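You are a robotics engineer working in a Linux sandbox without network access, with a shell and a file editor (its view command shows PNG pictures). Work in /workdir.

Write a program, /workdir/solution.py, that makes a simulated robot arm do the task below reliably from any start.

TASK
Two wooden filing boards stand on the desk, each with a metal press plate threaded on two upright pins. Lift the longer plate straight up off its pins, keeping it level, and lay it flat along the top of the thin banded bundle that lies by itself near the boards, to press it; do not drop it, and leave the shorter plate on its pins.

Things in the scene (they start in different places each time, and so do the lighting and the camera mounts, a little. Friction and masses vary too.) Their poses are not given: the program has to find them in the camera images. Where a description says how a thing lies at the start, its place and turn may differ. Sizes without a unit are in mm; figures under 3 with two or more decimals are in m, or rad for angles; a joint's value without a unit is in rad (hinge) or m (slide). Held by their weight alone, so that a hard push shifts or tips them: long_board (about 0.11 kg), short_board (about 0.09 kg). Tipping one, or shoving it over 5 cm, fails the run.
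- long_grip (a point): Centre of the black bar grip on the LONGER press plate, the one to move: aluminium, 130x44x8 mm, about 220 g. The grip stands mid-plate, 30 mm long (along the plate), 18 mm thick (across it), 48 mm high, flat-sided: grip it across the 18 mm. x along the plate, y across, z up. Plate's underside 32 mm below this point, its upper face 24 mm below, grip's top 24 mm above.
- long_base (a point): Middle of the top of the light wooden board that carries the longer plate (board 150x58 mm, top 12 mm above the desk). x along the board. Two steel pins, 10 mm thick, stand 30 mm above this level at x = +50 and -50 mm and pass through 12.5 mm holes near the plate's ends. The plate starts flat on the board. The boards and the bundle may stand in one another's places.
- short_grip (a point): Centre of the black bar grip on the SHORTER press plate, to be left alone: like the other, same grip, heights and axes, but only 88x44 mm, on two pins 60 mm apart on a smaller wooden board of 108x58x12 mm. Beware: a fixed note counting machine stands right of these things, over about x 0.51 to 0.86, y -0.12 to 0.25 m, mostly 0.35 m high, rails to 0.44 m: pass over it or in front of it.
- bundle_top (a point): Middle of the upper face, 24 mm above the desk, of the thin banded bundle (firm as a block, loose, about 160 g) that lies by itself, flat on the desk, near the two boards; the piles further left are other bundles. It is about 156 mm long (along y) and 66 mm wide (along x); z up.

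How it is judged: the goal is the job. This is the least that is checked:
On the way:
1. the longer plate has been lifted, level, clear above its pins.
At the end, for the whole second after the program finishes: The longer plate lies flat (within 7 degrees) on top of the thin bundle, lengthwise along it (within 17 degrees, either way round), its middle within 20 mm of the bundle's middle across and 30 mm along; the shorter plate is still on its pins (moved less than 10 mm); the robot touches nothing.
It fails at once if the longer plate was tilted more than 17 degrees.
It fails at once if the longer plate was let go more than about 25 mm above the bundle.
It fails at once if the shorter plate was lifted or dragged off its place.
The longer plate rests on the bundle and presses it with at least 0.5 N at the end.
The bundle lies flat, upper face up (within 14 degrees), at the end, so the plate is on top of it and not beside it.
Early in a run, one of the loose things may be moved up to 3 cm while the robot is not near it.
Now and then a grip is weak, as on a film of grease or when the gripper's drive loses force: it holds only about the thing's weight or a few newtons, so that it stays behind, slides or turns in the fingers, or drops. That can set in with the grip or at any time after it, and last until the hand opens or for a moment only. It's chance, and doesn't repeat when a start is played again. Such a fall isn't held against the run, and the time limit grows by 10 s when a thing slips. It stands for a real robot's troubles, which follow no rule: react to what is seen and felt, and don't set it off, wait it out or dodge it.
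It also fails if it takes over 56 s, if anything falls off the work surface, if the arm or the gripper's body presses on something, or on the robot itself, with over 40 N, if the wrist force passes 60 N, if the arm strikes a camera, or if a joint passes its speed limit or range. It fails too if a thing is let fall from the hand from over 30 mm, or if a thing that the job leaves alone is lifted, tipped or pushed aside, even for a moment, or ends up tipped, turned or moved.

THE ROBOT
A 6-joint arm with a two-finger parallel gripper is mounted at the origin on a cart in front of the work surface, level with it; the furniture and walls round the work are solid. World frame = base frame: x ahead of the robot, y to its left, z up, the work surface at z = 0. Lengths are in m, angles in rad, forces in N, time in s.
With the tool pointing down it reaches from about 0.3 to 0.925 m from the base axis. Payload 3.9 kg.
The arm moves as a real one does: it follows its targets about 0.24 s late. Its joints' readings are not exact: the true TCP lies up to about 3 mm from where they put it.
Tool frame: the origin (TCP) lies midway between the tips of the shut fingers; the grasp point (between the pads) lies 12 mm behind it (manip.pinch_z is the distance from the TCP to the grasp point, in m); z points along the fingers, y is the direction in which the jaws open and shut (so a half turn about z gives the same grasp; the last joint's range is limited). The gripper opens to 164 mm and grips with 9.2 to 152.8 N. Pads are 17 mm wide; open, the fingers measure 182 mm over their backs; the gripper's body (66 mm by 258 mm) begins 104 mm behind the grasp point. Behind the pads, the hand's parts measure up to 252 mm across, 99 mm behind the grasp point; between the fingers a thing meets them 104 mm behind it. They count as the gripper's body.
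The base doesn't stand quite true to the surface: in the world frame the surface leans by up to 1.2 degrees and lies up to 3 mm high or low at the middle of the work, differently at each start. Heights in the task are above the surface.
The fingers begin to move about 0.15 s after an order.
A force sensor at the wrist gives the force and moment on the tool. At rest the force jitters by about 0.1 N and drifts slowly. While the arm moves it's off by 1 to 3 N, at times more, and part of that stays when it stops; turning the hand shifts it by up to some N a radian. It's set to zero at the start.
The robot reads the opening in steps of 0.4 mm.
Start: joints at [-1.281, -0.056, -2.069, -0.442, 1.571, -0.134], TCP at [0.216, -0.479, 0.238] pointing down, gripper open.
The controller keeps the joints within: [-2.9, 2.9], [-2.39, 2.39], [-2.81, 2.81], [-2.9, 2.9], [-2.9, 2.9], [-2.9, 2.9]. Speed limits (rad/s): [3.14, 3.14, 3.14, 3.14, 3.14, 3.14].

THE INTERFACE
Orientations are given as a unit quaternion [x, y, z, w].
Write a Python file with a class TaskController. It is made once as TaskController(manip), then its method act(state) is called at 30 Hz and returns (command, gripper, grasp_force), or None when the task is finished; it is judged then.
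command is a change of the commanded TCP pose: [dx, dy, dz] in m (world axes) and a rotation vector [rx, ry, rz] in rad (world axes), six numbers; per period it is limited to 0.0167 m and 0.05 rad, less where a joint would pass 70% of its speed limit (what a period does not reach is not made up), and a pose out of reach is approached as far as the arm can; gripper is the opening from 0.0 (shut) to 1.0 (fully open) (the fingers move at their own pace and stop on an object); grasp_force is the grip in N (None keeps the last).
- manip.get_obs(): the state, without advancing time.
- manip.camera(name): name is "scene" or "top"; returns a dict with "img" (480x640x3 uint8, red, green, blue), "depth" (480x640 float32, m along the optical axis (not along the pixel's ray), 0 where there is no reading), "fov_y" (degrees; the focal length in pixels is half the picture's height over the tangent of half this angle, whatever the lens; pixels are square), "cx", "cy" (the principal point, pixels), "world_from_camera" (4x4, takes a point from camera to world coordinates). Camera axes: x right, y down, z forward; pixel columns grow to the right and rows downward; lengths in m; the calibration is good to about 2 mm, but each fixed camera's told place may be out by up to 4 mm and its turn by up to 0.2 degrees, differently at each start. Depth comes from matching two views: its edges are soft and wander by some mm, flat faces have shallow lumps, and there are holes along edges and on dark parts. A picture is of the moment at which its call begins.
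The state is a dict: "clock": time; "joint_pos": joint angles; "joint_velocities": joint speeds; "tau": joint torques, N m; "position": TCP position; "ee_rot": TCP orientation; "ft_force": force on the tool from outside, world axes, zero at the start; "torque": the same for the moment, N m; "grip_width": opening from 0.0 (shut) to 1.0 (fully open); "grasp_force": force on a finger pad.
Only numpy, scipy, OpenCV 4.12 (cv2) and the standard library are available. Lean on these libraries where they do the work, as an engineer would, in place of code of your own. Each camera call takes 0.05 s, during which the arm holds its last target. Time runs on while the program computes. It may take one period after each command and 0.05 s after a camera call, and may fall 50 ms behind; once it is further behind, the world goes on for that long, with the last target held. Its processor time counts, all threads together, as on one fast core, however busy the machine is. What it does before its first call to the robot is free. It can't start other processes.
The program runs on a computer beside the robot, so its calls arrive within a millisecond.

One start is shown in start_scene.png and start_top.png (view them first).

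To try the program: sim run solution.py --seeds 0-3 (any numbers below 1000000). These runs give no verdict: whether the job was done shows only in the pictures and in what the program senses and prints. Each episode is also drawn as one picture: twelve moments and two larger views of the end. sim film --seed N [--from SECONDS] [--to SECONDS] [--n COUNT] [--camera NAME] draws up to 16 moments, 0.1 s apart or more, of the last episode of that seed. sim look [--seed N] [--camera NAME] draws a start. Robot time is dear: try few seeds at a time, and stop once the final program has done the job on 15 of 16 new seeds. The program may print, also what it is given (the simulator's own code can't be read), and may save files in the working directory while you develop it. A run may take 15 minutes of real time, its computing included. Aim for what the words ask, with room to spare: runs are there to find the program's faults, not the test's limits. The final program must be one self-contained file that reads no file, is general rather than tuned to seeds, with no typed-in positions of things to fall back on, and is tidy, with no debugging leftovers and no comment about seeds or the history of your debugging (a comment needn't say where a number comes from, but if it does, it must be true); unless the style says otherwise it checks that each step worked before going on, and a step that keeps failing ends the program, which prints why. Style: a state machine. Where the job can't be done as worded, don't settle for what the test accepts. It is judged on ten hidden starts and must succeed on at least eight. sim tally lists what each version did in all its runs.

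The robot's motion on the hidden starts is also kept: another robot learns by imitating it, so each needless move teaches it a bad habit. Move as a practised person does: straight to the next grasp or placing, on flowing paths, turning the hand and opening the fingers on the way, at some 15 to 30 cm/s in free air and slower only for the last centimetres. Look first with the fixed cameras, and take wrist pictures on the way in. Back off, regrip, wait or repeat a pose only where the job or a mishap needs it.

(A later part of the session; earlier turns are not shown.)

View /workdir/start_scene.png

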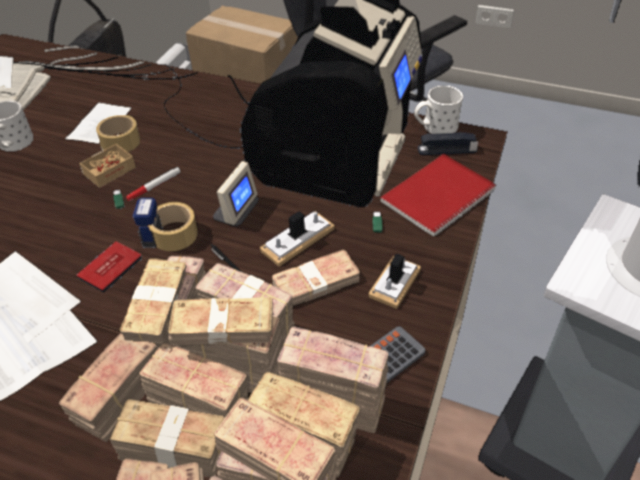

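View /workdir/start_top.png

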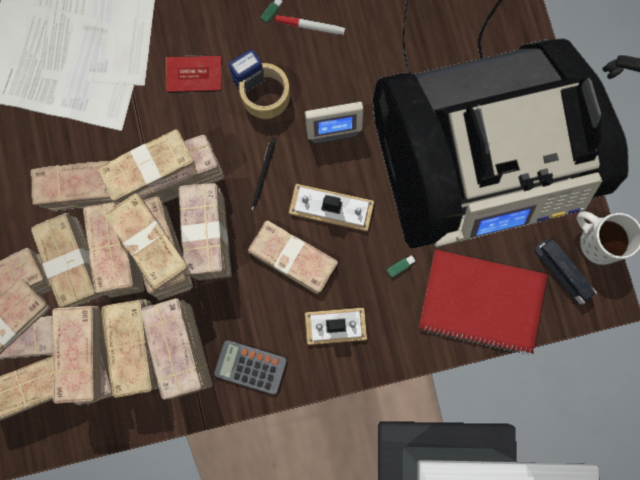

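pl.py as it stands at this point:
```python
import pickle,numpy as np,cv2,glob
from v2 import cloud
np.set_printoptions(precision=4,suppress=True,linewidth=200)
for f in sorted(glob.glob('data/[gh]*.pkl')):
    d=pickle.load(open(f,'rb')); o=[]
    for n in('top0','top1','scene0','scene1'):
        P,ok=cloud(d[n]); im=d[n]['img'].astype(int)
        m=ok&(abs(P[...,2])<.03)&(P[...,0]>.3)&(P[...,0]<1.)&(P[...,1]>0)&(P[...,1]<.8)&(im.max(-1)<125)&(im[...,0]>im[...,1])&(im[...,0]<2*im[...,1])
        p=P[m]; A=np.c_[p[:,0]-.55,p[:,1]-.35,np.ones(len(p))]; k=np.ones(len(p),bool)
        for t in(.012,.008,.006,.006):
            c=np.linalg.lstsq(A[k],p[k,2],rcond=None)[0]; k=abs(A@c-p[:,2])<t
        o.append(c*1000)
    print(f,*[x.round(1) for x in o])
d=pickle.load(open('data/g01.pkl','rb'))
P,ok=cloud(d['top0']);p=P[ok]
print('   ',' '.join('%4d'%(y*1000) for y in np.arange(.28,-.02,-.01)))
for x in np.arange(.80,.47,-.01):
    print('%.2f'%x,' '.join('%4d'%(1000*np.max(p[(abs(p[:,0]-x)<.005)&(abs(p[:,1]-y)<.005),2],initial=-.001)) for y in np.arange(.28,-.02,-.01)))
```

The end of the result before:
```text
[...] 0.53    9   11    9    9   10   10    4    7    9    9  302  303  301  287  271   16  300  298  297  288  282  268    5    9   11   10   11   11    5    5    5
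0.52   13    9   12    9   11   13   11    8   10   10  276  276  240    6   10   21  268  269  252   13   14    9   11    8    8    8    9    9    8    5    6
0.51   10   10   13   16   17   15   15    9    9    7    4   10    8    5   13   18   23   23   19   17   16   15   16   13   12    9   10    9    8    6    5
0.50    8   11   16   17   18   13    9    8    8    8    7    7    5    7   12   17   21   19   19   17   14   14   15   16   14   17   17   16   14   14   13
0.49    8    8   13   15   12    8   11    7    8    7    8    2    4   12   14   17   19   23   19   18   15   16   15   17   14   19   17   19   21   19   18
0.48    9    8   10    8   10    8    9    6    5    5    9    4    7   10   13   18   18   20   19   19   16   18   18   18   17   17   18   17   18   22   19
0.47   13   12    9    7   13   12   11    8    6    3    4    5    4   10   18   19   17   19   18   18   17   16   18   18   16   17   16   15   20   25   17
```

```bash
cd /workdir; python3 -c "
import pickle,numpy as np,cv2
log,pics=pickle.load(open('data/probe.pkl','rb'))
a=[pics['3'][2]['img'][170:330,270:470]]
for f in ('h328650','h336113'): a.append(pickle.load(open('data/%s.pkl'%f,'rb'))['scene0']['img'][170:330,250:450])
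b=[pickle.load(open('data/%s.pkl'%f,'rb'))['top0']['img'][190:350,230:430] for f in ('g02','h328650','h336113')]
im=np.vstack([np.hstack(a),np.hstack(b)])
cv2.imwrite('pics/z.png',cv2.resize(im[...,::-1],None,fx=3.3,fy=3.3,interpolation=cv2.INTER_CUBIC))
"
```

View /workdir/pics/z.png

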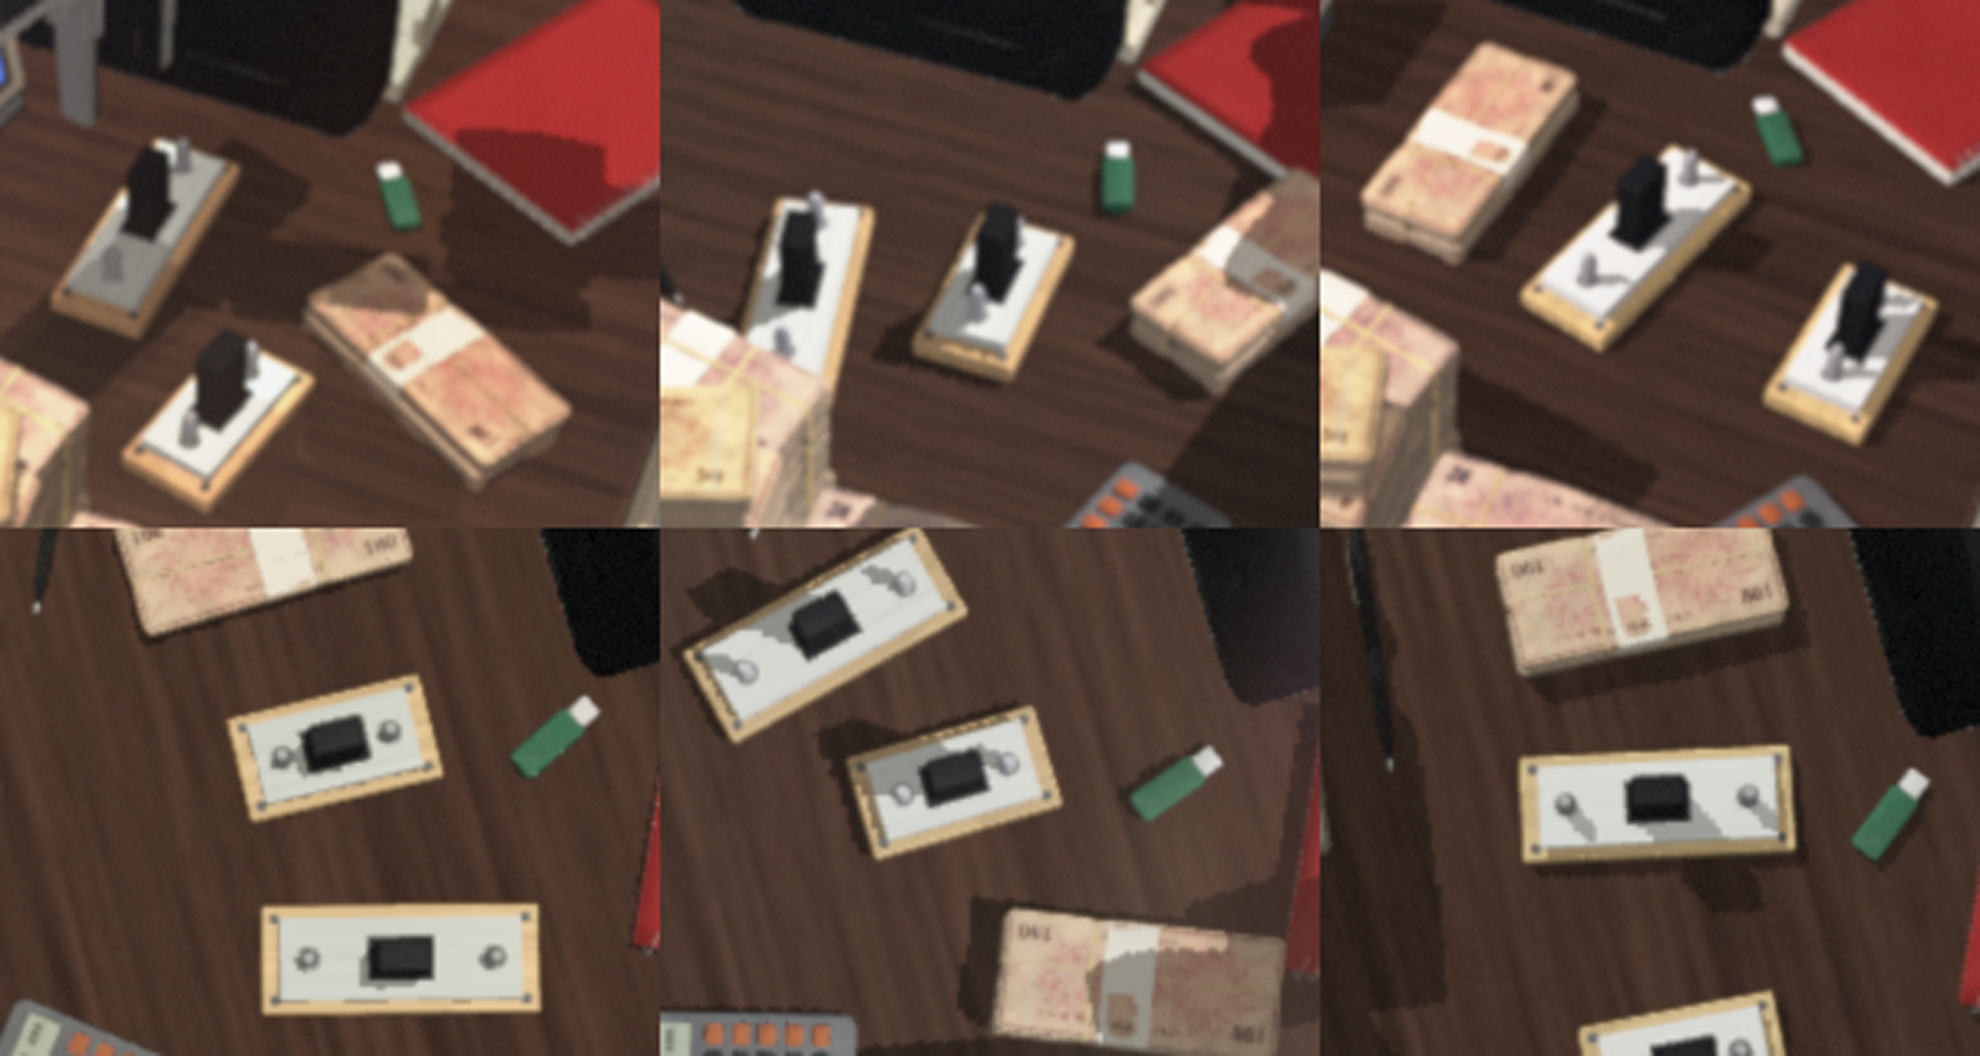

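```bash
cd /workdir; cat > solution.py <<'E'
"""Lift the longer press plate off its pins and lay it along the lone bundle.

The plates and the bundle are found by fitting their outlines in the two fixed
cameras. The grasp and the paths are chosen against a height map, because the
wide hand has little room between the counting machine and the piles.
TaskController, at the end of the file, is the state machine.

Poses are 4x4 matrices. The "hand" frame is the tool frame turned over, so that
its z points up along the hand; the jaws move along its y.
"""
import itertools
from collections import namedtuple

import cv2
import numpy as np
from scipy.interpolate import BSpline
from scipy.spatial.transform import Rotation

cv2.setNumThreads(1)

# The things. A plate's frame is at the centre of its grip, the bundle's at the
# middle of its upper face; x runs along each. `top` is the height of the box's
# upper face in that frame, `rest` the frame's height above the desk at the start.
Shape = namedtuple("Shape", "size top rest feature")
LONG = Shape((0.130, 0.044, 0.008), -0.024, 0.044, "metal")
SHORT = Shape((0.088, 0.044, 0.008), -0.024, 0.044, "metal")
BUNDLE = Shape((0.156, 0.066, 0.024), 0.0, 0.024, "light")
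GRIP_ABOVE_UNDERSIDE = 0.032
GRIP_THICKNESS, GRIP_LENGTH = 0.018, 0.030
MACHINE_FRONT, MACHINE_HEIGHT = 0.51, 0.44
WORK_MIDDLE = np.array([0.55, 0.35])

# The robot.
PERIOD = 1 / 30
FULL_OPENING = 0.164
WRIST_HEIGHT = 0.313      # TCP to the wrist's centre
WRIST_LINK = 0.2225       # wrist's centre back to the axis of joint 4
ARM_OFFSET = 0.070        # wrist's centre to the left of the plane that joint 1 turns
LAST_JOINT_RANGE = 2.75
TURN_OVER = np.diag([1.0, -1.0, -1.0])

# How the job is done.
GRIP_FORCE = 30.0
GRASP_RISE = 0.006        # the pads take the grip this far above its centre
JAW_GAP = 0.013           # between each open pad and the grip
LIFT_STRAIGHT = 0.055     # the pins are 30 mm high
CARRY_HEIGHT = 0.130      # of the grip's centre; the plate then clears the other grip
GOOD_CLEARANCE, LEAST_CLEARANCE = 0.020, 0.004
CONTACT_FORCE, BUMP_FORCE = 4.0, 15.0
SPEED, ACCELERATION, TURN_RATE = 0.28, 0.6, 1.1
GOOD_FIT = 0.6
MAX_GRASPS = 4


class Failure(Exception):
    """A step cannot be made to work; the text says why."""


# ---------------------------------------------------------------- geometry

def frame(xyz=(0, 0, 0), yaw=0.0, pitch=0.0):
    cy, sy, cp, sp = np.cos(yaw), np.sin(yaw), np.cos(pitch), np.sin(pitch)
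    return np.array([[cy * cp, -sy, cy * sp, xyz[0]],
                     [sy * cp, cy, sy * sp, xyz[1]],
                     [-sp, 0, cp, xyz[2]],
                     [0, 0, 0, 1]])


def apply(pose, points):
    return points @ pose[:3, :3].T + pose[:3, 3]


def between(a, b):
    """Pose b in the frame of pose a."""
    return np.linalg.solve(a, b)


def yaw_of(pose):
    return np.arctan2(pose[1, 0], pose[0, 0])


def wrap(angle, period=2 * np.pi):
    return (angle + period / 2) % period - period / 2


def differs(a, b, distance, angle):
    gap = between(a, b)
    return np.linalg.norm(gap[:3, 3]) > distance or abs(gap[0, 0]) < np.cos(angle)


def grid(*axes):
    return np.stack(np.meshgrid(*axes, indexing="ij"), -1).reshape(-1, len(axes))


def span(reach, step):
    count = int(round(reach / step))
    return np.arange(-count, count + 1) * step


# -------------------------------------------------------------- perception

Fit = namedtuple("Fit", "pose score seen")
LOG_TABLE = np.log(np.arange(256, dtype=np.float32) + 10)


def sample(image, pixels, interpolation=cv2.INTER_LINEAR):
    return cv2.remap(image, pixels.astype(np.float32), None, interpolation)


class View:
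    """One picture. `shift` and `depth_scale` correct the camera's calibration."""

    def __init__(self, shot, shift=(0, 0, 0), depth_scale=1.0):
        self.pose = frame(shift) @ shot["world_from_camera"]
        self.depth = shot["depth"] * np.float32(depth_scale)
        self.focal = self.depth.shape[0] / 2 / np.tan(np.radians(shot["fov_y"]) / 2)
        self.centre = np.array([shot["cx"], shot["cy"]])
        red, green, blue = (cv2.LUT(c, LOG_TABLE) for c in cv2.split(shot["img"]))
        # Steps in log brightness survive shadows. Aluminium is grey and light,
        # where desk, boards and notes are warm. A step of 1 is a plain edge.
        self.features = {"light": green / 0.4, "metal": (blue - 0.8 * red) / 0.15}

    def to_camera(self, points):
        return (points - self.pose[:3, 3]) @ self.pose[:3, :3]

    def to_pixels(self, local):
        return local[..., :2] / local[..., 2:] * self.focal + self.centre

    def project(self, points):
        return self.to_pixels(self.to_camera(points))

    def unproject(self, pixels, depth):
        rays = np.c_[(pixels - self.centre) / self.focal, np.ones(len(pixels))]
        return apply(self.pose, rays * depth[:, None])

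    def cloud(self, step):
        rows, columns = np.nonzero(self.depth[::step, ::step])
        rows, columns = rows * step, columns * step
        return self.unproject(np.c_[columns, rows], self.depth[rows, columns])

    def surface(self, points):
        """What the depth picture shows on the lines of sight to the points."""
        pixels = self.project(points)
        depth = sample(self.depth, pixels[None], cv2.INTER_NEAREST)[0]
        return self.unproject(pixels[depth > 0], depth[depth > 0])

    def outline(self, shape, pose, spacing):
        """World points on the shape's silhouette, and its outward normals in the picture."""
        length, width, height = shape.size
        corners = apply(pose, grid([-length / 2, length / 2], [-width / 2, width / 2],
                                   [shape.top - height, shape.top]))
        pixels = self.project(corners)
        hull = cv2.convexHull(pixels.astype(np.float32), returnPoints=False)[:, 0]
        ends = np.roll(hull, -1)
        sides = pixels[ends] - pixels[hull]
        lengths = np.linalg.norm(sides, axis=1)
        counts = (lengths / spacing).astype(int)
        side = np.repeat(np.arange(len(hull)), counts)
        along = (np.arange(len(side)) - (np.cumsum(counts) - counts)[side] + 0.5) / counts[side]
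        points = corners[hull[side]] + along[:, None] * (corners[ends[side]] - corners[hull[side]])
        return points, sides[side, ::-1] * [1, -1] / lengths[side, None]

    def search(self, shape, poses, offsets, spacing=3.0, gap=1.5):
        """Of the poses, each moved by each world offset, the one whose outline fits best.

        The Fit gives the mean contrast (at most 1) along the part of the outline
        that is in view, and the share of the outline that is.
        """
        image = self.features[shape.feature]
        shifts = (offsets @ self.pose[:3, :3]).astype(np.float32)
        best, best_merit = None, -np.inf
        for pose in poses:
            points, normals = self.outline(shape, pose, spacing)
            local = self.to_camera(points).astype(np.float32) + shifts[:, None]
            pixels = self.to_pixels(local)
            contrast = np.tanh(sample(image, pixels - gap * normals) - sample(image, pixels + gap * normals))
            depth = sample(self.depth, pixels, cv2.INTER_NEAREST)
            seen = (depth == 0) | (depth > local[..., 2] - 0.04)
            merit = np.where(seen, contrast, 0.3).mean(1)
            i = merit.argmax()
            if merit[i] > best_merit:
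                best_merit = merit[i]
                score = contrast[i, seen[i]].sum() / max(seen[i].sum(), 1)
                best = Fit(frame(offsets[i]) @ pose, score, seen[i].mean())
        return best

    def search_near(self, shape, pose, desk, reach, step, turn, turn_step, **sampling):
        poses = [pose @ frame(yaw=a) for a in np.radians(span(turn, turn_step))]
        offsets = grid(span(reach, step), span(reach, step)) @ desk[:3, :2].T
        return self.search(shape, poses, offsets, **sampling)

    def refine(self, shape, pose, desk):
        pose = self.search_near(shape, pose, desk, 0.006, 0.0015, 4, 2).pose
        return self.search_near(shape, pose, desk, 0.0015, 0.0005, 1.4, 0.7, spacing=2.0)

    def locate(self, shape, pose, desk, reach, turn):
        """The shape within `reach` metres and `turn` degrees of the pose."""
        rough = self.search_near(shape, pose, desk, reach, 0.004, turn, 6, spacing=5.0, gap=2.0)
        return self.refine(shape, rough.pose, desk)


def is_sure(fit):
    return fit.score > GOOD_FIT and fit.seen > 0.55


def fit_desk(view):
    """Slopes along x and y, and height at WORK_MIDDLE, of the desk as the view measures it."""
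    points = view.cloud(4)
    points = points[(np.abs(points[:, :2] - WORK_MIDDLE - [0.1, 0]).max(1) < 0.4) & (np.abs(points[:, 2]) < 0.03)]
    terms = np.c_[points[:, :2] - WORK_MIDDLE, np.ones(len(points))]
    plane = np.array([0, 0, np.median(points[:, 2])])
    for band in (0.012, 0.008, 0.006, 0.005, 0.004):
        near = np.abs(terms @ plane - points[:, 2]) < band
        plane = np.linalg.lstsq(terms[near], points[near, 2], rcond=None)[0]
    return plane


class Scene:
    """Where the desk, the plates and the bundle are, kept up to date from the cameras."""

    def __init__(self, manip):
        self.manip = manip
        shots = {name: manip.camera(name) for name in ("top", "scene")}
        planes = {name: fit_desk(View(shot)) for name, shot in shots.items()}
        slope_x, slope_y, height = np.mean(list(planes.values()), 0)
        # The depth is less sure than the stated 3 mm, so most of its offset is its own error.
        height = np.clip(0.3 * height, -0.003, 0.003)
        self.desk = frame((*WORK_MIDDLE, height))
        self.desk[:3, :3] = Rotation.from_rotvec([slope_y, -slope_x, 0]).as_matrix()
        self.depth_scale, self.shift = {}, {}
        for name, shot in shots.items():
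            camera_z = shot["world_from_camera"][2, 3]
            self.depth_scale[name] = (camera_z - height) / (camera_z - planes[name][2])
            self.shift[name] = np.zeros(3)
        top, side = (self.view(name, shots[name]) for name in ("top", "scene"))
        self.poses = {shape: self.detect(top, shape) for shape in (LONG, SHORT, BUNDLE)}
        if not differs(self.poses[LONG], self.poses[SHORT], 0.04, np.pi):
            raise Failure("cannot tell the two plates apart")
        self.register(side)
        self.obstacles = Obstacles(self.view("top", shots["top"]))

    def view(self, name, shot=None):
        return View(shot or self.manip.camera(name), self.shift[name], self.depth_scale[name])

    def detect(self, top, shape):
        """Search the whole work area in the view from above."""
        cells = grid(span(0.30, 0.004), span(0.26, 0.004), [shape.rest + shape.top])
        size = (len(span(0.30, 0.004)), -1)
        local = top.to_camera(apply(self.desk, cells)).reshape(*size, 3)
        pixels = top.to_pixels(local)
        depth = sample(top.depth, pixels, cv2.INTER_NEAREST)
        rise = cv2.blur(np.where(depth > 0, local[..., 2] - depth, 0), (5, 5))
        light = sample(top.features["light"], pixels)
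        if shape is BUNDLE:     # a wide patch at the bundle's height
            likely = cv2.erode(np.uint8(np.abs(rise) < 0.010), np.ones((7, 7)))
        else:                   # a dark grip standing out of a light plate
            likely = (rise > 0.005) & (rise < 0.08) & (cv2.blur(light, (13, 13)) - light > 1.0)
        centres = cells[likely.ravel() > 0]
        if len(centres):
            middle = np.array([*centres[:, :2].mean(0), shape.rest])
            offsets = (centres[:, :2] - middle[:2]) @ self.desk[:3, :2].T
            poses = [self.desk @ frame(middle, yaw) for yaw in np.radians(np.arange(0, 180, 6))]
            rough = top.search(shape, poses, offsets, spacing=6.0, gap=2.0)
            fit = top.refine(shape, rough.pose, self.desk)
            if is_sure(fit):
                return fit.pose
        raise Failure("cannot find the " + {LONG: "longer plate", SHORT: "shorter plate", BUNDLE: "bundle"}[shape])

    def register(self, side):
        """Share out the cameras' disagreement between them, which averages their errors."""
        fits = {shape: side.locate(shape, pose, self.desk, 0.020, 0) for shape, pose in self.poses.items()}
        gaps = [fit.pose[:3, 3] - self.poses[shape][:3, 3] for shape, fit in fits.items() if is_sure(fit)]
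        if gaps:
            gap = np.median(gaps, 0)
            self.shift = {"top": 0.4 * gap, "scene": -0.6 * gap}
            self.poses = {shape: frame(self.shift["top"]) @ pose for shape, pose in self.poses.items()}

    def track(self, view, shape):
        """Follow a thing that may have been nudged; True if it has been."""
        pose = self.poses[shape]
        fit = view.search_near(shape, pose, self.desk, 0.003, 0.0015, 0, 1)
        if fit.score > 0.8 and is_sure(fit):
            return False
        fit = view.locate(shape, pose, self.desk, 0.036, 18)
        moved = is_sure(fit) and differs(pose, fit.pose, 0.005, np.radians(4))
        if moved:
            self.poses[shape] = fit.pose
        return moved

    def find_plate(self, view, guess):
        """The longer plate lying near the guess, at any height and perhaps propped up; or None."""
        fit = view.locate(LONG, guess, self.desk, 0.072, 42)
        for _ in range(2):
            ends = [view.surface(apply(fit.pose, grid(sign * span(0.012, 0.003) + sign * 0.040,
                                                      span(0.012, 0.003), [LONG.top]))) for sign in (-1, 1)]
            if min(len(end) for end in ends) < 20:
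                return None
            back, front = (np.median(apply(np.linalg.inv(self.desk), end)[:, 2]) for end in ends)
            pitch = np.arctan2(back - front, 0.080)
            face, eye = apply(fit.pose, np.array([0, 0, LONG.top])), view.pose[:3, 3]
            face, eye = apply(np.linalg.inv(self.desk), np.array([face, eye]))
            height = max((back + front) / 2, LONG.size[2])
            face += (eye - face) * (height - face[2]) / (eye[2] - face[2])
            pose = frame(face, yaw_of(fit.pose), pitch if abs(pitch) > np.radians(5) else 0.0)
            fit = view.refine(LONG, self.desk @ pose @ frame((0, 0, -LONG.top)), self.desk)
        is_other_plate = not differs(fit.pose, self.poses[SHORT], 0.04, np.pi)
        return fit.pose if is_sure(fit) and fit.seen > 0.8 and not is_other_plate else None

    def on_bundle(self):
        """The longer plate's pose when it lies centred on the bundle."""
        return self.poses[BUNDLE] @ frame((0, 0, GRIP_ABOVE_UNDERSIDE))


# ---------------------------------------------------------------- planning

def box_surface(x, y, z):
    """Points on the sides and bottom of a box, given the coordinates along each axis."""
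    return np.vstack([grid(x[[0, -1]], y, z), grid(x[1:-1], y[[0, -1]], z), grid(x[1:-1], y[1:-1], z[:1])])


RING = np.array([(np.cos(a), np.sin(a)) for a in np.radians(np.arange(0, 360, 30))])
HAND_POINTS = np.vstack([
    box_surface(np.linspace(-0.033, 0.033, 3), np.linspace(-0.129, 0.129, 13), np.linspace(0.111, 0.262, 5)),
    grid([0], [-0.04, 0.04], [0.0, 0.04, 0.08]),
    [(0.035 * c, 0.035 * s, z) for c, s in RING for z in (0.28, 0.32, 0.36)]])
# The wrist link and the drum of joint 4: from the wrist's centre, outwards, left and up.
ARM_POINTS = np.array(
    [(x, 0.037 * c, 0.037 * s) for c, s in RING[6:] for x in np.arange(-0.17, -0.03, 0.03)]
    + [(0.047 * c - WRIST_LINK, y, 0.047 * s) for c, s in RING[[7, 8, 9, 10, 11, 0]]
       for y in np.linspace(-0.155, 0.015, 8)])
PLATE_POINTS = grid(np.linspace(-0.065, 0.065, 7), [-0.022, 0.022], [-GRIP_ABOVE_UNDERSIDE])


def base_angle(wrist):
    """Joint 1 for a given centre of the wrist."""
    x, y = wrist[..., 0], wrist[..., 1]
    return np.arctan2(y, x) - np.arcsin(ARM_OFFSET / np.hypot(x, y))


def last_joint(hand):
    """Joint 6 for a hand that points about downwards."""
    return wrap(base_angle(hand[:3, 3] + WRIST_HEIGHT * hand[:3, 2]) - yaw_of(hand))


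class Obstacles:
    """Distance to whatever stands higher than the plates' grips."""

    CELL, REACH = 0.005, 0.03
    ORIGIN, SIZE = np.array([0.25, -0.30, 0.085]), np.array([140, 200, 76])

    def __init__(self, top):
        points = top.cloud(1)
        cells = ((points[:, :2] - self.ORIGIN[:2]) / self.CELL).round().astype(int)
        inside = ((cells >= 0) & (cells < self.SIZE[:2])).all(1)
        height = np.zeros(self.SIZE[:2], np.float32)
        np.maximum.at(height, tuple(cells[inside].T), points[inside, 2].astype(np.float32))
        height = cv2.medianBlur(cv2.morphologyEx(height, cv2.MORPH_CLOSE, np.ones((7, 7))), 3)
        # The camera does not see all of the machine's right half.
        front, middle = ((np.array([MACHINE_FRONT, 0.0]) - self.ORIGIN[:2]) / self.CELL).astype(int)
        height[front:, :middle] = MACHINE_HEIGHT
        levels = self.ORIGIN[2] + self.CELL * np.arange(self.SIZE[2])
        flat = np.stack([cv2.distanceTransform(np.uint8(height < level), cv2.DIST_L2, 5) for level in levels])
        flat = np.minimum(flat, self.REACH / self.CELL) ** 2
        self.squared = flat.copy()
        for drop in range(1, int(self.REACH / self.CELL)):
            np.minimum(self.squared[drop:], flat[:-drop] + drop ** 2, out=self.squared[drop:])

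    def clearance(self, hands, held=None):
        """Least distance from the hand, the wrist and the held plate, over the hand poses."""
        hands = np.asarray(hands)
        points = HAND_POINTS if held is None else np.vstack([HAND_POINTS, apply(held, PLATE_POINTS)])
        up = hands[:, :3, 2]
        wrist = hands[:, :3, 3] + WRIST_HEIGHT * up
        angle = base_angle(wrist)
        left = np.c_[-np.sin(angle), np.cos(angle), np.zeros(len(angle))]
        outwards = np.cross(left, up)
        outwards /= np.linalg.norm(outwards, axis=1, keepdims=True)
        arm_axes = np.stack([outwards, left, np.cross(outwards, left)], 1)
        world = np.concatenate([points @ hands[:, :3, :3].transpose(0, 2, 1) + hands[:, None, :3, 3],
                                ARM_POINTS @ arm_axes + wrist[:, None]], 1)
        cells = np.clip(((world - self.ORIGIN) / self.CELL).round().astype(int), 0, self.SIZE - 1)
        return self.CELL * np.sqrt(self.squared[cells[..., 2], cells[..., 0], cells[..., 1]].min())


def to_vector(hand):
    """x, y, z, yaw, pitch, roll; the yaw is the one that the last joint can turn to."""
    yaw, pitch, roll = Rotation.from_matrix(hand[:3, :3]).as_euler("ZYX")
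    heading = base_angle(hand[:3, 3] + WRIST_HEIGHT * hand[:3, 2])
    return np.array([*hand[:3, 3], heading - wrap(heading - yaw), pitch, roll])


def to_poses(vectors):
    poses = np.tile(np.eye(4), (len(vectors), 1, 1))
    poses[:, :3, :3] = Rotation.from_euler("ZYX", vectors[:, 3:]).as_matrix()
    poses[:, :3, 3] = vectors[:, :3]
    return poses


class Path:
    """A smooth curve along a control polygon, with straight stretches at its ends.

    The hand turns only on the curved part, within `turning`, a share of its length.
    """

    def __init__(self, start, goal, polygon, turning=(0.0, 1.0)):
        polygon = np.array(polygon)
        knots = np.r_[0, 0, np.linspace(0, 1, len(polygon) - 1), 1, 1]
        curve = BSpline(knots, polygon, 2)(np.linspace(0, 1, 90))
        corners = np.vstack([start[:3, 3], curve, goal[:3, 3]])
        run = np.r_[0, np.cumsum(np.linalg.norm(np.diff(corners, axis=0), axis=1))]
        self.length = max(run[-1], 1e-6)
        self.run = np.linspace(0, self.length, int(self.length / 0.003) + 3)
        first, last = run[1] + np.array(turning) * max(run[-2] - run[1], 1e-6)
        share = np.clip((self.run - first) / (last - first), 0, 1)[:, None]
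        a, b = to_vector(start), to_vector(goal)
        self.vectors = a + (b - a) * share ** 2 * (3 - 2 * share)
        self.vectors[:, :3] = np.transpose([np.interp(self.run, run, axis) for axis in corners.T])

    def poses(self):
        return to_poses(self.vectors[::-max(1, min(6, len(self.run) // 40))])

    def schedule(self, first_speed, ease_in, creep):
        """Time the path. It eases in from `ease_in` m/s and ends with `creep` metres at a crawl."""
        step = self.run[1]
        slope = np.gradient(self.vectors, step, axis=0)
        curvature = np.linalg.norm(np.gradient(slope[:, :3], step, axis=0), axis=1)
        turn = np.linalg.norm(slope[:, 3:], axis=1)
        speed = np.minimum.reduce([np.full(len(self.run), SPEED),
                                   np.sqrt(1.5 * ACCELERATION / (curvature + 1e-6)),
                                   TURN_RATE / (turn + 1e-6),
                                   ease_in + 4 * self.run,
                                   0.018 + 4 * np.maximum(self.length - creep - self.run, 0)])
        speed[0] = min(speed[0], max(first_speed, 0.02))
        gain = 2 * ACCELERATION * self.run
        squared = np.minimum.accumulate(speed ** 2 - gain) + gain
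        speed = np.sqrt(np.minimum.accumulate((squared + gain)[::-1])[::-1] - gain)
        self.times = np.r_[0, np.cumsum(2 * step / (speed[1:] + speed[:-1]))]

    def at(self, time):
        """The hand's pose and the length still to go."""
        vector = [np.interp(time, self.times, column) for column in self.vectors.T]
        return to_poses(np.array([vector]))[0], self.length - np.interp(time, self.times, self.run)


def plan_path(obstacles, start, goal, lead, up, height, drop, held=None):
    """The shortest clear path that comes down on the goal, and its clearance.

    `lead` holds the first points of the control polygon. The curve arches
    towards z = `height` and ends `drop` above the goal.
    """
    above = goal[:3, 3] + drop * up
    crest = above + max(height - above[2], 0.01) * up
    first = lead[-1]
    middle = (first + crest) / 2
    vias = [middle + (x, y, 0) for x, y in grid([0, -0.04, -0.08, 0.04], [0, 0.04, 0.08, -0.04])]
    vias.append(middle + (0, 0, 0.06))
    if min(first[1], crest[1]) < 0.15:      # round the front of the machine
        vias += [np.array([MACHINE_FRONT - x, y, max(middle[2], 0.18)])
                 for x, y in grid([0.08, 0.12, 0.16, 0.19], [0.05, 0.15, 0.25, 0.32])]
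    vias.sort(key=lambda via: np.linalg.norm(via - first) + np.linalg.norm(via - crest))
    wanted = min(GOOD_CLEARANCE, obstacles.clearance([start, goal], held))
    best = None, -1.0
    for via, turning in itertools.product(vias, ((0.0, 1.0), (0.4, 1.0), (0.0, 0.6))):
        path = Path(start, goal, [*lead, via, crest, above], turning)
        clearance = obstacles.clearance(path.poses(), held)
        if clearance > best[1]:
            best = path, clearance
        if clearance >= wanted:
            break
    return best


def straight_path(start, offset):
    goal = frame(offset) @ start
    return Path(start, goal, [start[:3, 3] + share * offset for share in (0, 0.5, 1)])


def crowding(clearance):
    """The cost of a lack of room, in the planners' unit: about a radian of turning."""
    return 600 * max(GOOD_CLEARANCE - clearance, 0)


def placings(scene, start, held, nudges=((0, 0, 0),)):
    """(cost, hand pose) of each way to lay the held plate on the bundle, cheapest first."""
    options = []
    for flip, (along, across, turn) in itertools.product((0, np.pi), nudges):
        hand = scene.on_bundle() @ frame((along, across, 0), flip + turn) @ np.linalg.inv(held)
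        if abs(last_joint(hand)) < LAST_JOINT_RANGE:
            cost = (abs(last_joint(hand) - last_joint(start)) + 150 * np.hypot(along, across) + 10 * abs(turn)
                    + crowding(scene.obstacles.clearance([hand])))
            options.append((cost, hand))
    return sorted(options, key=lambda option: option[0])


Grasp = namedtuple("Grasp", "hand width")


def choose_grasp(scene, start, pinch):
    """The grasp that leaves the hand room both at the plate and at the bundle.

    Upright and across the grip's thickness comes first. Then the hand may lean.
    Where it is too wide for that to help, it takes the grip by its end faces.
    """
    plate = scene.poses[LONG]
    options = []
    for quarter, lean, rise in itertools.product(range(4), np.radians([0, -10, 10, -20, 20, -30, 30]),
                                                 (GRASP_RISE, GRASP_RISE + 0.007)):
        endwise = quarter % 2
        options.append((5.0 * endwise + 6 * abs(lean) + 150 * (rise - GRASP_RISE), quarter, lean, rise))
    best_cost, best = np.inf, None
    for cost, quarter, lean, rise in sorted(options):
        if cost >= best_cost:
            break
        hand = plate @ frame((0, 0, rise), quarter * np.pi / 2, lean) @ frame((0, 0, -pinch))
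        if abs(last_joint(hand)) > LAST_JOINT_RANGE:
            continue
        cost += 0.5 * abs(last_joint(hand) - last_joint(start)) + crowding(scene.obstacles.clearance([hand]))
        if cost < best_cost:
            cost += placings(scene, hand, between(hand, plate))[0][0]
        if cost < best_cost:
            best_cost, best = cost, Grasp(hand, GRIP_LENGTH if quarter % 2 else GRIP_THICKNESS)
    return best
E
cat > off.py <<'E'
import pickle,glob,time,numpy as np,cv2,sys
import solution as S
np.set_printoptions(precision=3,suppress=True,linewidth=200)
class M:
    pinch_z=.0115
    def __init__(s,d,k='0'): s.d=d;s.k=k
    def camera(s,n): return s.d[n+s.k]
def draw(v,img,shape,pose,col):
    p,_=v.outline(shape,pose,3); 
    for u in v.project(p): cv2.circle(img,tuple(((u+.5)*2-.5).round().astype(int)),1,col,-1)
if __name__=='__main__':
  ims=[]
  for f in sorted(glob.glob('data/[gh]*.pkl')):
    d=pickle.load(open(f,'rb')); t=time.process_time(); sc=S.Scene(M(d)); t1=time.process_time()
    o=[];row=[]
    for n in('top','scene'):
        v=sc.view(n); img=cv2.resize(d[n+'0']['img'][...,::-1],None,fx=2,fy=2)
        for sh,p in sc.poses.items():
            ft=v.refine(sh,p,sc.desk); g=S.between(p,ft.pose)
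            o.append('%.2f/%.1f(%.0f,%.0f,%.0f)'%(ft.score,ft.seen,g[0,3]*1e3,g[1,3]*1e3,np.degrees(S.yaw_of(g)))); draw(v,img,sh,p,(0,255,0) if sh is S.LONG else (255,0,0))
        row.append(img[180:760,440:900] if n=='top' else img[300:660,440:900])
    ims.append(np.vstack(row))
    st=d['st']; start=np.eye(4); start[:3,:3]=S.Rotation.from_quat(st['ee_rot']).as_matrix()@S.TURN_OVER; start[:3,3]=st['position']
    t2=time.process_time(); g=S.choose_grasp(sc,start,.0115); held=S.between(g.hand,sc.poses[S.LONG]); up=sc.desk[:3,2]
    pa,ca=S.plan_path(sc.obstacles,start,g.hand,[start[:3,3]],up,.14,.045); t3=time.process_time()
    pl=S.placings(sc,g.hand,held)[0][1]; s=g.hand[:3,3]+.055*up
    pc,cc=S.plan_path(sc.obstacles,g.hand,pl,[s,s+.03*up],up,s[2]+.03,.035,held); t4=time.process_time()
    pa.schedule(0,1,0);pc.schedule(0,.04,.005)
    print(f[5:-4],'gap',(sc.shift['top']/.4*1e3)[:2].round(1),*o)
    print('     t %.2f %.2f %.2f'%(t1-t,t3-t2,t4-t3),'w',g.width,S.to_vector(g.hand),S.to_vector(pl),'clr',np.array([sc.obstacles.clearance([g.hand]),sc.obstacles.clearance([pl]),ca,cc]),'T %.1f %.1f'%(pa.times[-1],pc.times[-1]))
  cv2.imwrite('pics/fit.png',cv2.resize(np.vstack([np.hstack(ims[:8]),np.hstack(ims[8:16])]),None,fx=.6,fy=.6,interpolation=cv2.INTER_AREA))
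E
OMP_NUM_THREADS=1 python3 off.py
```

```text
g00 gap [-5.   5.5] 0.98/1.0(0,-0,0) 0.98/1.0(0,-0,0) 0.98/1.0(-0,0,-0) 0.99/0.9(0,1,1) 0.88/1.0(-2,-3,2) 0.86/1.0(1,-1,-1)
     t 0.17 0.10 0.00 w 0.018 [ 0.618  0.35   0.039  1.628 -0.014 -0.005] [ 0.457  0.387  0.051  2.758 -0.001 -0.015] clr [0.03  0.03  0.021 0.03 ] T 4.6 2.6
g01 gap [-8.5 -3.5] 0.98/1.0(0,-0,-0) 0.97/1.0(-0,-0,0) 0.96/1.0(0,0,-0) 0.94/0.9(0,-0,-1) 0.96/0.9(1,-0,-3) 0.84/1.0(0,3,-1)
     t 0.16 0.06 0.00 w 0.03 [ 0.567  0.403  0.041 -0.606  0.008  0.009] [ 0.659  0.283  0.051 -1.304  0.012  0.002] clr [0.03  0.02  0.029 0.02 ] T 4.4 2.3
g02 gap [ 4.5 -3.5] 0.97/1.0(0,0,0) 0.98/1.0(0,-0,-0) 0.96/1.0(0,-0,0) 0.97/1.0(-1,-3,1) 0.96/0.9(0,-0,-3) 0.90/1.0(1,-0,0)
     t 0.13 0.00 0.00 w 0.018 [ 0.379  0.292  0.041  1.559 -0.002  0.017] [ 0.611  0.362  0.049  1.838 -0.007  0.016] clr [0.03 0.03 0.03 0.03] T 4.0 2.5
g03 gap [ 4.5 -0.5] 0.97/1.0(0,-0,-0) 0.97/1.0(-0,0,-0) 0.95/1.0(0,-0,-0) 0.98/0.9(-1,0,-0) 0.98/0.9(-0,0,-1) 0.79/1.0(1,-0,-0)
     t 0.12 0.00 0.00 w 0.018 [ 0.389  0.321  0.034  1.361 -0.004 -0.019] [ 0.62   0.343  0.05   1.71   0.003 -0.019] clr [0.03 0.03 0.03 0.03] T 4.0 2.4
g04 gap [ 7.  -5.5] 0.97/1.0(0,-0,0) 0.95/1.0(0,-0,-0) 0.96/1.0(-0,-0,-0) 0.98/0.9(1,0,0) 0.95/0.9(-4,-1,1) 0.87/1.0(0,1,1)
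     t 0.13 0.10 0.00 w 0.018 [0.608 0.368 0.038 1.117 0.007 0.013] [ 0.466  0.349  0.052  1.943 -0.005  0.014] clr [0.03  0.03  0.027 0.03 ] T 4.9 2.3
g05 gap [ 7.5 -2.5] 0.98/1.0(0,-0,-0) 0.96/1.0(0,-0,0) 0.96/1.0(0,-0,0) 0.98/0.9(-0,-1,-1) 0.99/0.9(2,1,2) 0.88/1.0(1,1,1)
     t 0.13 0.10 0.00 w 0.018 [0.599 0.311 0.038 1.167 0.336 0.008] [ 0.373  0.284  0.05   2.105  0.335 -0.006] clr [0.022 0.03  0.021 0.022] T 4.9 2.6
g06 gap [ 4.5 -1.5] 0.92/1.0(0,-0,0) 0.95/1.0(0,-0,0) 0.96/1.0(0,-0,-0) 0.97/0.9(0,-0,0) 0.98/0.9(-0,1,-2) 0.85/1.0(1,-0,-0)
     t 0.12 0.09 0.00 w 0.018 [ 0.511  0.353  0.042  1.536 -0.     0.014] [ 0.397  0.28   0.055  1.606 -0.001  0.014] clr [0.03  0.03  0.021 0.03 ] T 4.3 2.2
g07 gap [-4.5  0. ] 0.98/1.0(0,-0,-0) 0.97/1.0(0,-0,0) 0.96/1.0(0,-0,-0) 0.98/0.9(0,-0,-1) 0.99/0.9(2,0,0) 0.82/1.0(0,-0,1)
     t 0.14 0.09 0.00 w 0.018 [ 0.51   0.361  0.041  1.199 -0.017 -0.004] [ 0.62   0.344  0.054  1.431 -0.016 -0.008] clr [0.03  0.03  0.021 0.03 ] T 4.3 2.1
h281292 gap [-1.5 -8.5] 0.98/1.0(0,-0,-0) 0.98/1.0(0,-0,0) 0.95/1.0(0,0,-0) 0.98/1.0(-0,-1,-0) 0.96/0.9(-1,-1,0) 0.82/1.0(2,3,-0)
     t 0.12 0.07 0.00 w 0.03 [ 0.503  0.389  0.038  0.419 -0.194 -0.003] [ 0.639  0.301  0.053 -0.888 -0.182  0.018] clr [0.03  0.02  0.025 0.02 ] T 4.3 2.7
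h296250 gap [-3.  -2.5] 0.97/1.0(0,-0,-0) 0.97/1.0(0,-0,-0) 0.93/1.0(-0,-0,-0) 0.99/0.9(0,-0,-1) 0.97/1.0(0,-0,-0) 0.82/1.0(-1,-0,-1)
     t 0.13 0.01 0.00 w 0.03 [ 0.404  0.388  0.037 -0.302 -0.008  0.004] [ 0.626  0.321  0.051 -1.559  0.001  0.009] clr [0.03 0.03 0.03 0.03] T 4.1 2.8
h303397 gap [-4.  -7.5] 0.99/1.0(0,-0,0) 0.98/1.0(-0,0,-0) 0.95/1.0(0,0,-0) 0.92/1.0(-0,0,0) 0.92/1.0(0,-3,2) 0.90/1.0(1,1,-1)
     t 0.11 0.01 0.00 w 0.03 [ 0.382  0.278  0.037 -0.713 -0.175  0.014] [ 0.633  0.314  0.052 -0.91  -0.173  0.014] clr [0.03 0.03 0.03 0.03] T 3.7 2.5
h312531 gap [-2.5  1. ] 0.98/1.0(0,-0,-0) 0.98/1.0(0,-0,0) 0.98/1.0(0,-0,0) 0.96/0.9(-0,1,-2) 0.97/0.9(1,-1,2) 0.85/1.0(0,-0,0)
     t 0.13 0.10 0.00 w 0.018 [ 0.605  0.322  0.041  1.595  0.009 -0.007] [ 0.494  0.364  0.052  1.384  0.008 -0.009] clr [0.03  0.03  0.025 0.029] T 4.6 2.2
h321082 gap [ 3. -8.] 0.96/1.0(0,-0,-0) 0.92/1.0(0,-0,0) 0.95/1.0(0,0,0) 0.97/0.9(0,-0,-0) 0.97/0.9(0,-0,-3) 0.89/0.9(2,2,0)
     t 0.15 0.11 0.00 w 0.018 [ 0.601  0.329  0.039  1.209  0.158 -0.006] [ 0.479  0.427  0.051  3.396  0.189 -0.011] clr [0.029 0.022 0.023 0.022] T 4.6 3.4
h328650 gap [0. 1.] 0.98/1.0(-0,-0,0) 0.98/1.0(0,-0,0) 0.91/1.0(0,-0,-0) 0.97/0.9(-9,-0,1) 0.95/0.9(0,-0,-1) 0.88/1.0(-0,0,-0)
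     t 0.12 0.10 0.00 w 0.018 [ 0.576  0.407  0.04   2.059  0.015 -0.005] [ 0.375  0.239  0.052  1.443  0.009 -0.013] clr [0.03  0.025 0.028 0.025] T 5.5 2.5
h335359 gap [-1.5  3.5] 0.98/1.0(0,-0,-0) 0.99/1.0(0,-0,0) 0.97/1.0(-0,-0,-0) 0.94/1.0(0,-1,1) 0.97/0.9(-0,-0,-1) 0.96/1.0(1,0,1)
     t 0.13 0.00 0.00 w 0.018 [ 0.355  0.269  0.039  1.478 -0.004  0.006] [ 0.624  0.343  0.05   1.676 -0.005  0.005] clr [0.03 0.03 0.03 0.03] T 3.9 2.6
h336113 gap [-4.  5.] 0.98/1.0(-0,-0,0) 0.98/1.0(0,-0,0) 0.97/1.0(0,-0,-0) 0.98/0.9(-0,-0,-1) 0.98/0.9(0,-0,1) 0.96/1.0(2,0,-0)
     t 0.14 0.08 0.00 w 0.018 [ 0.5    0.324  0.04   1.606 -0.002  0.006] [ 0.622  0.331  0.051  1.78  -0.003  0.006] clr [0.03  0.03  0.022 0.03 ] T 4.3 2.2
```

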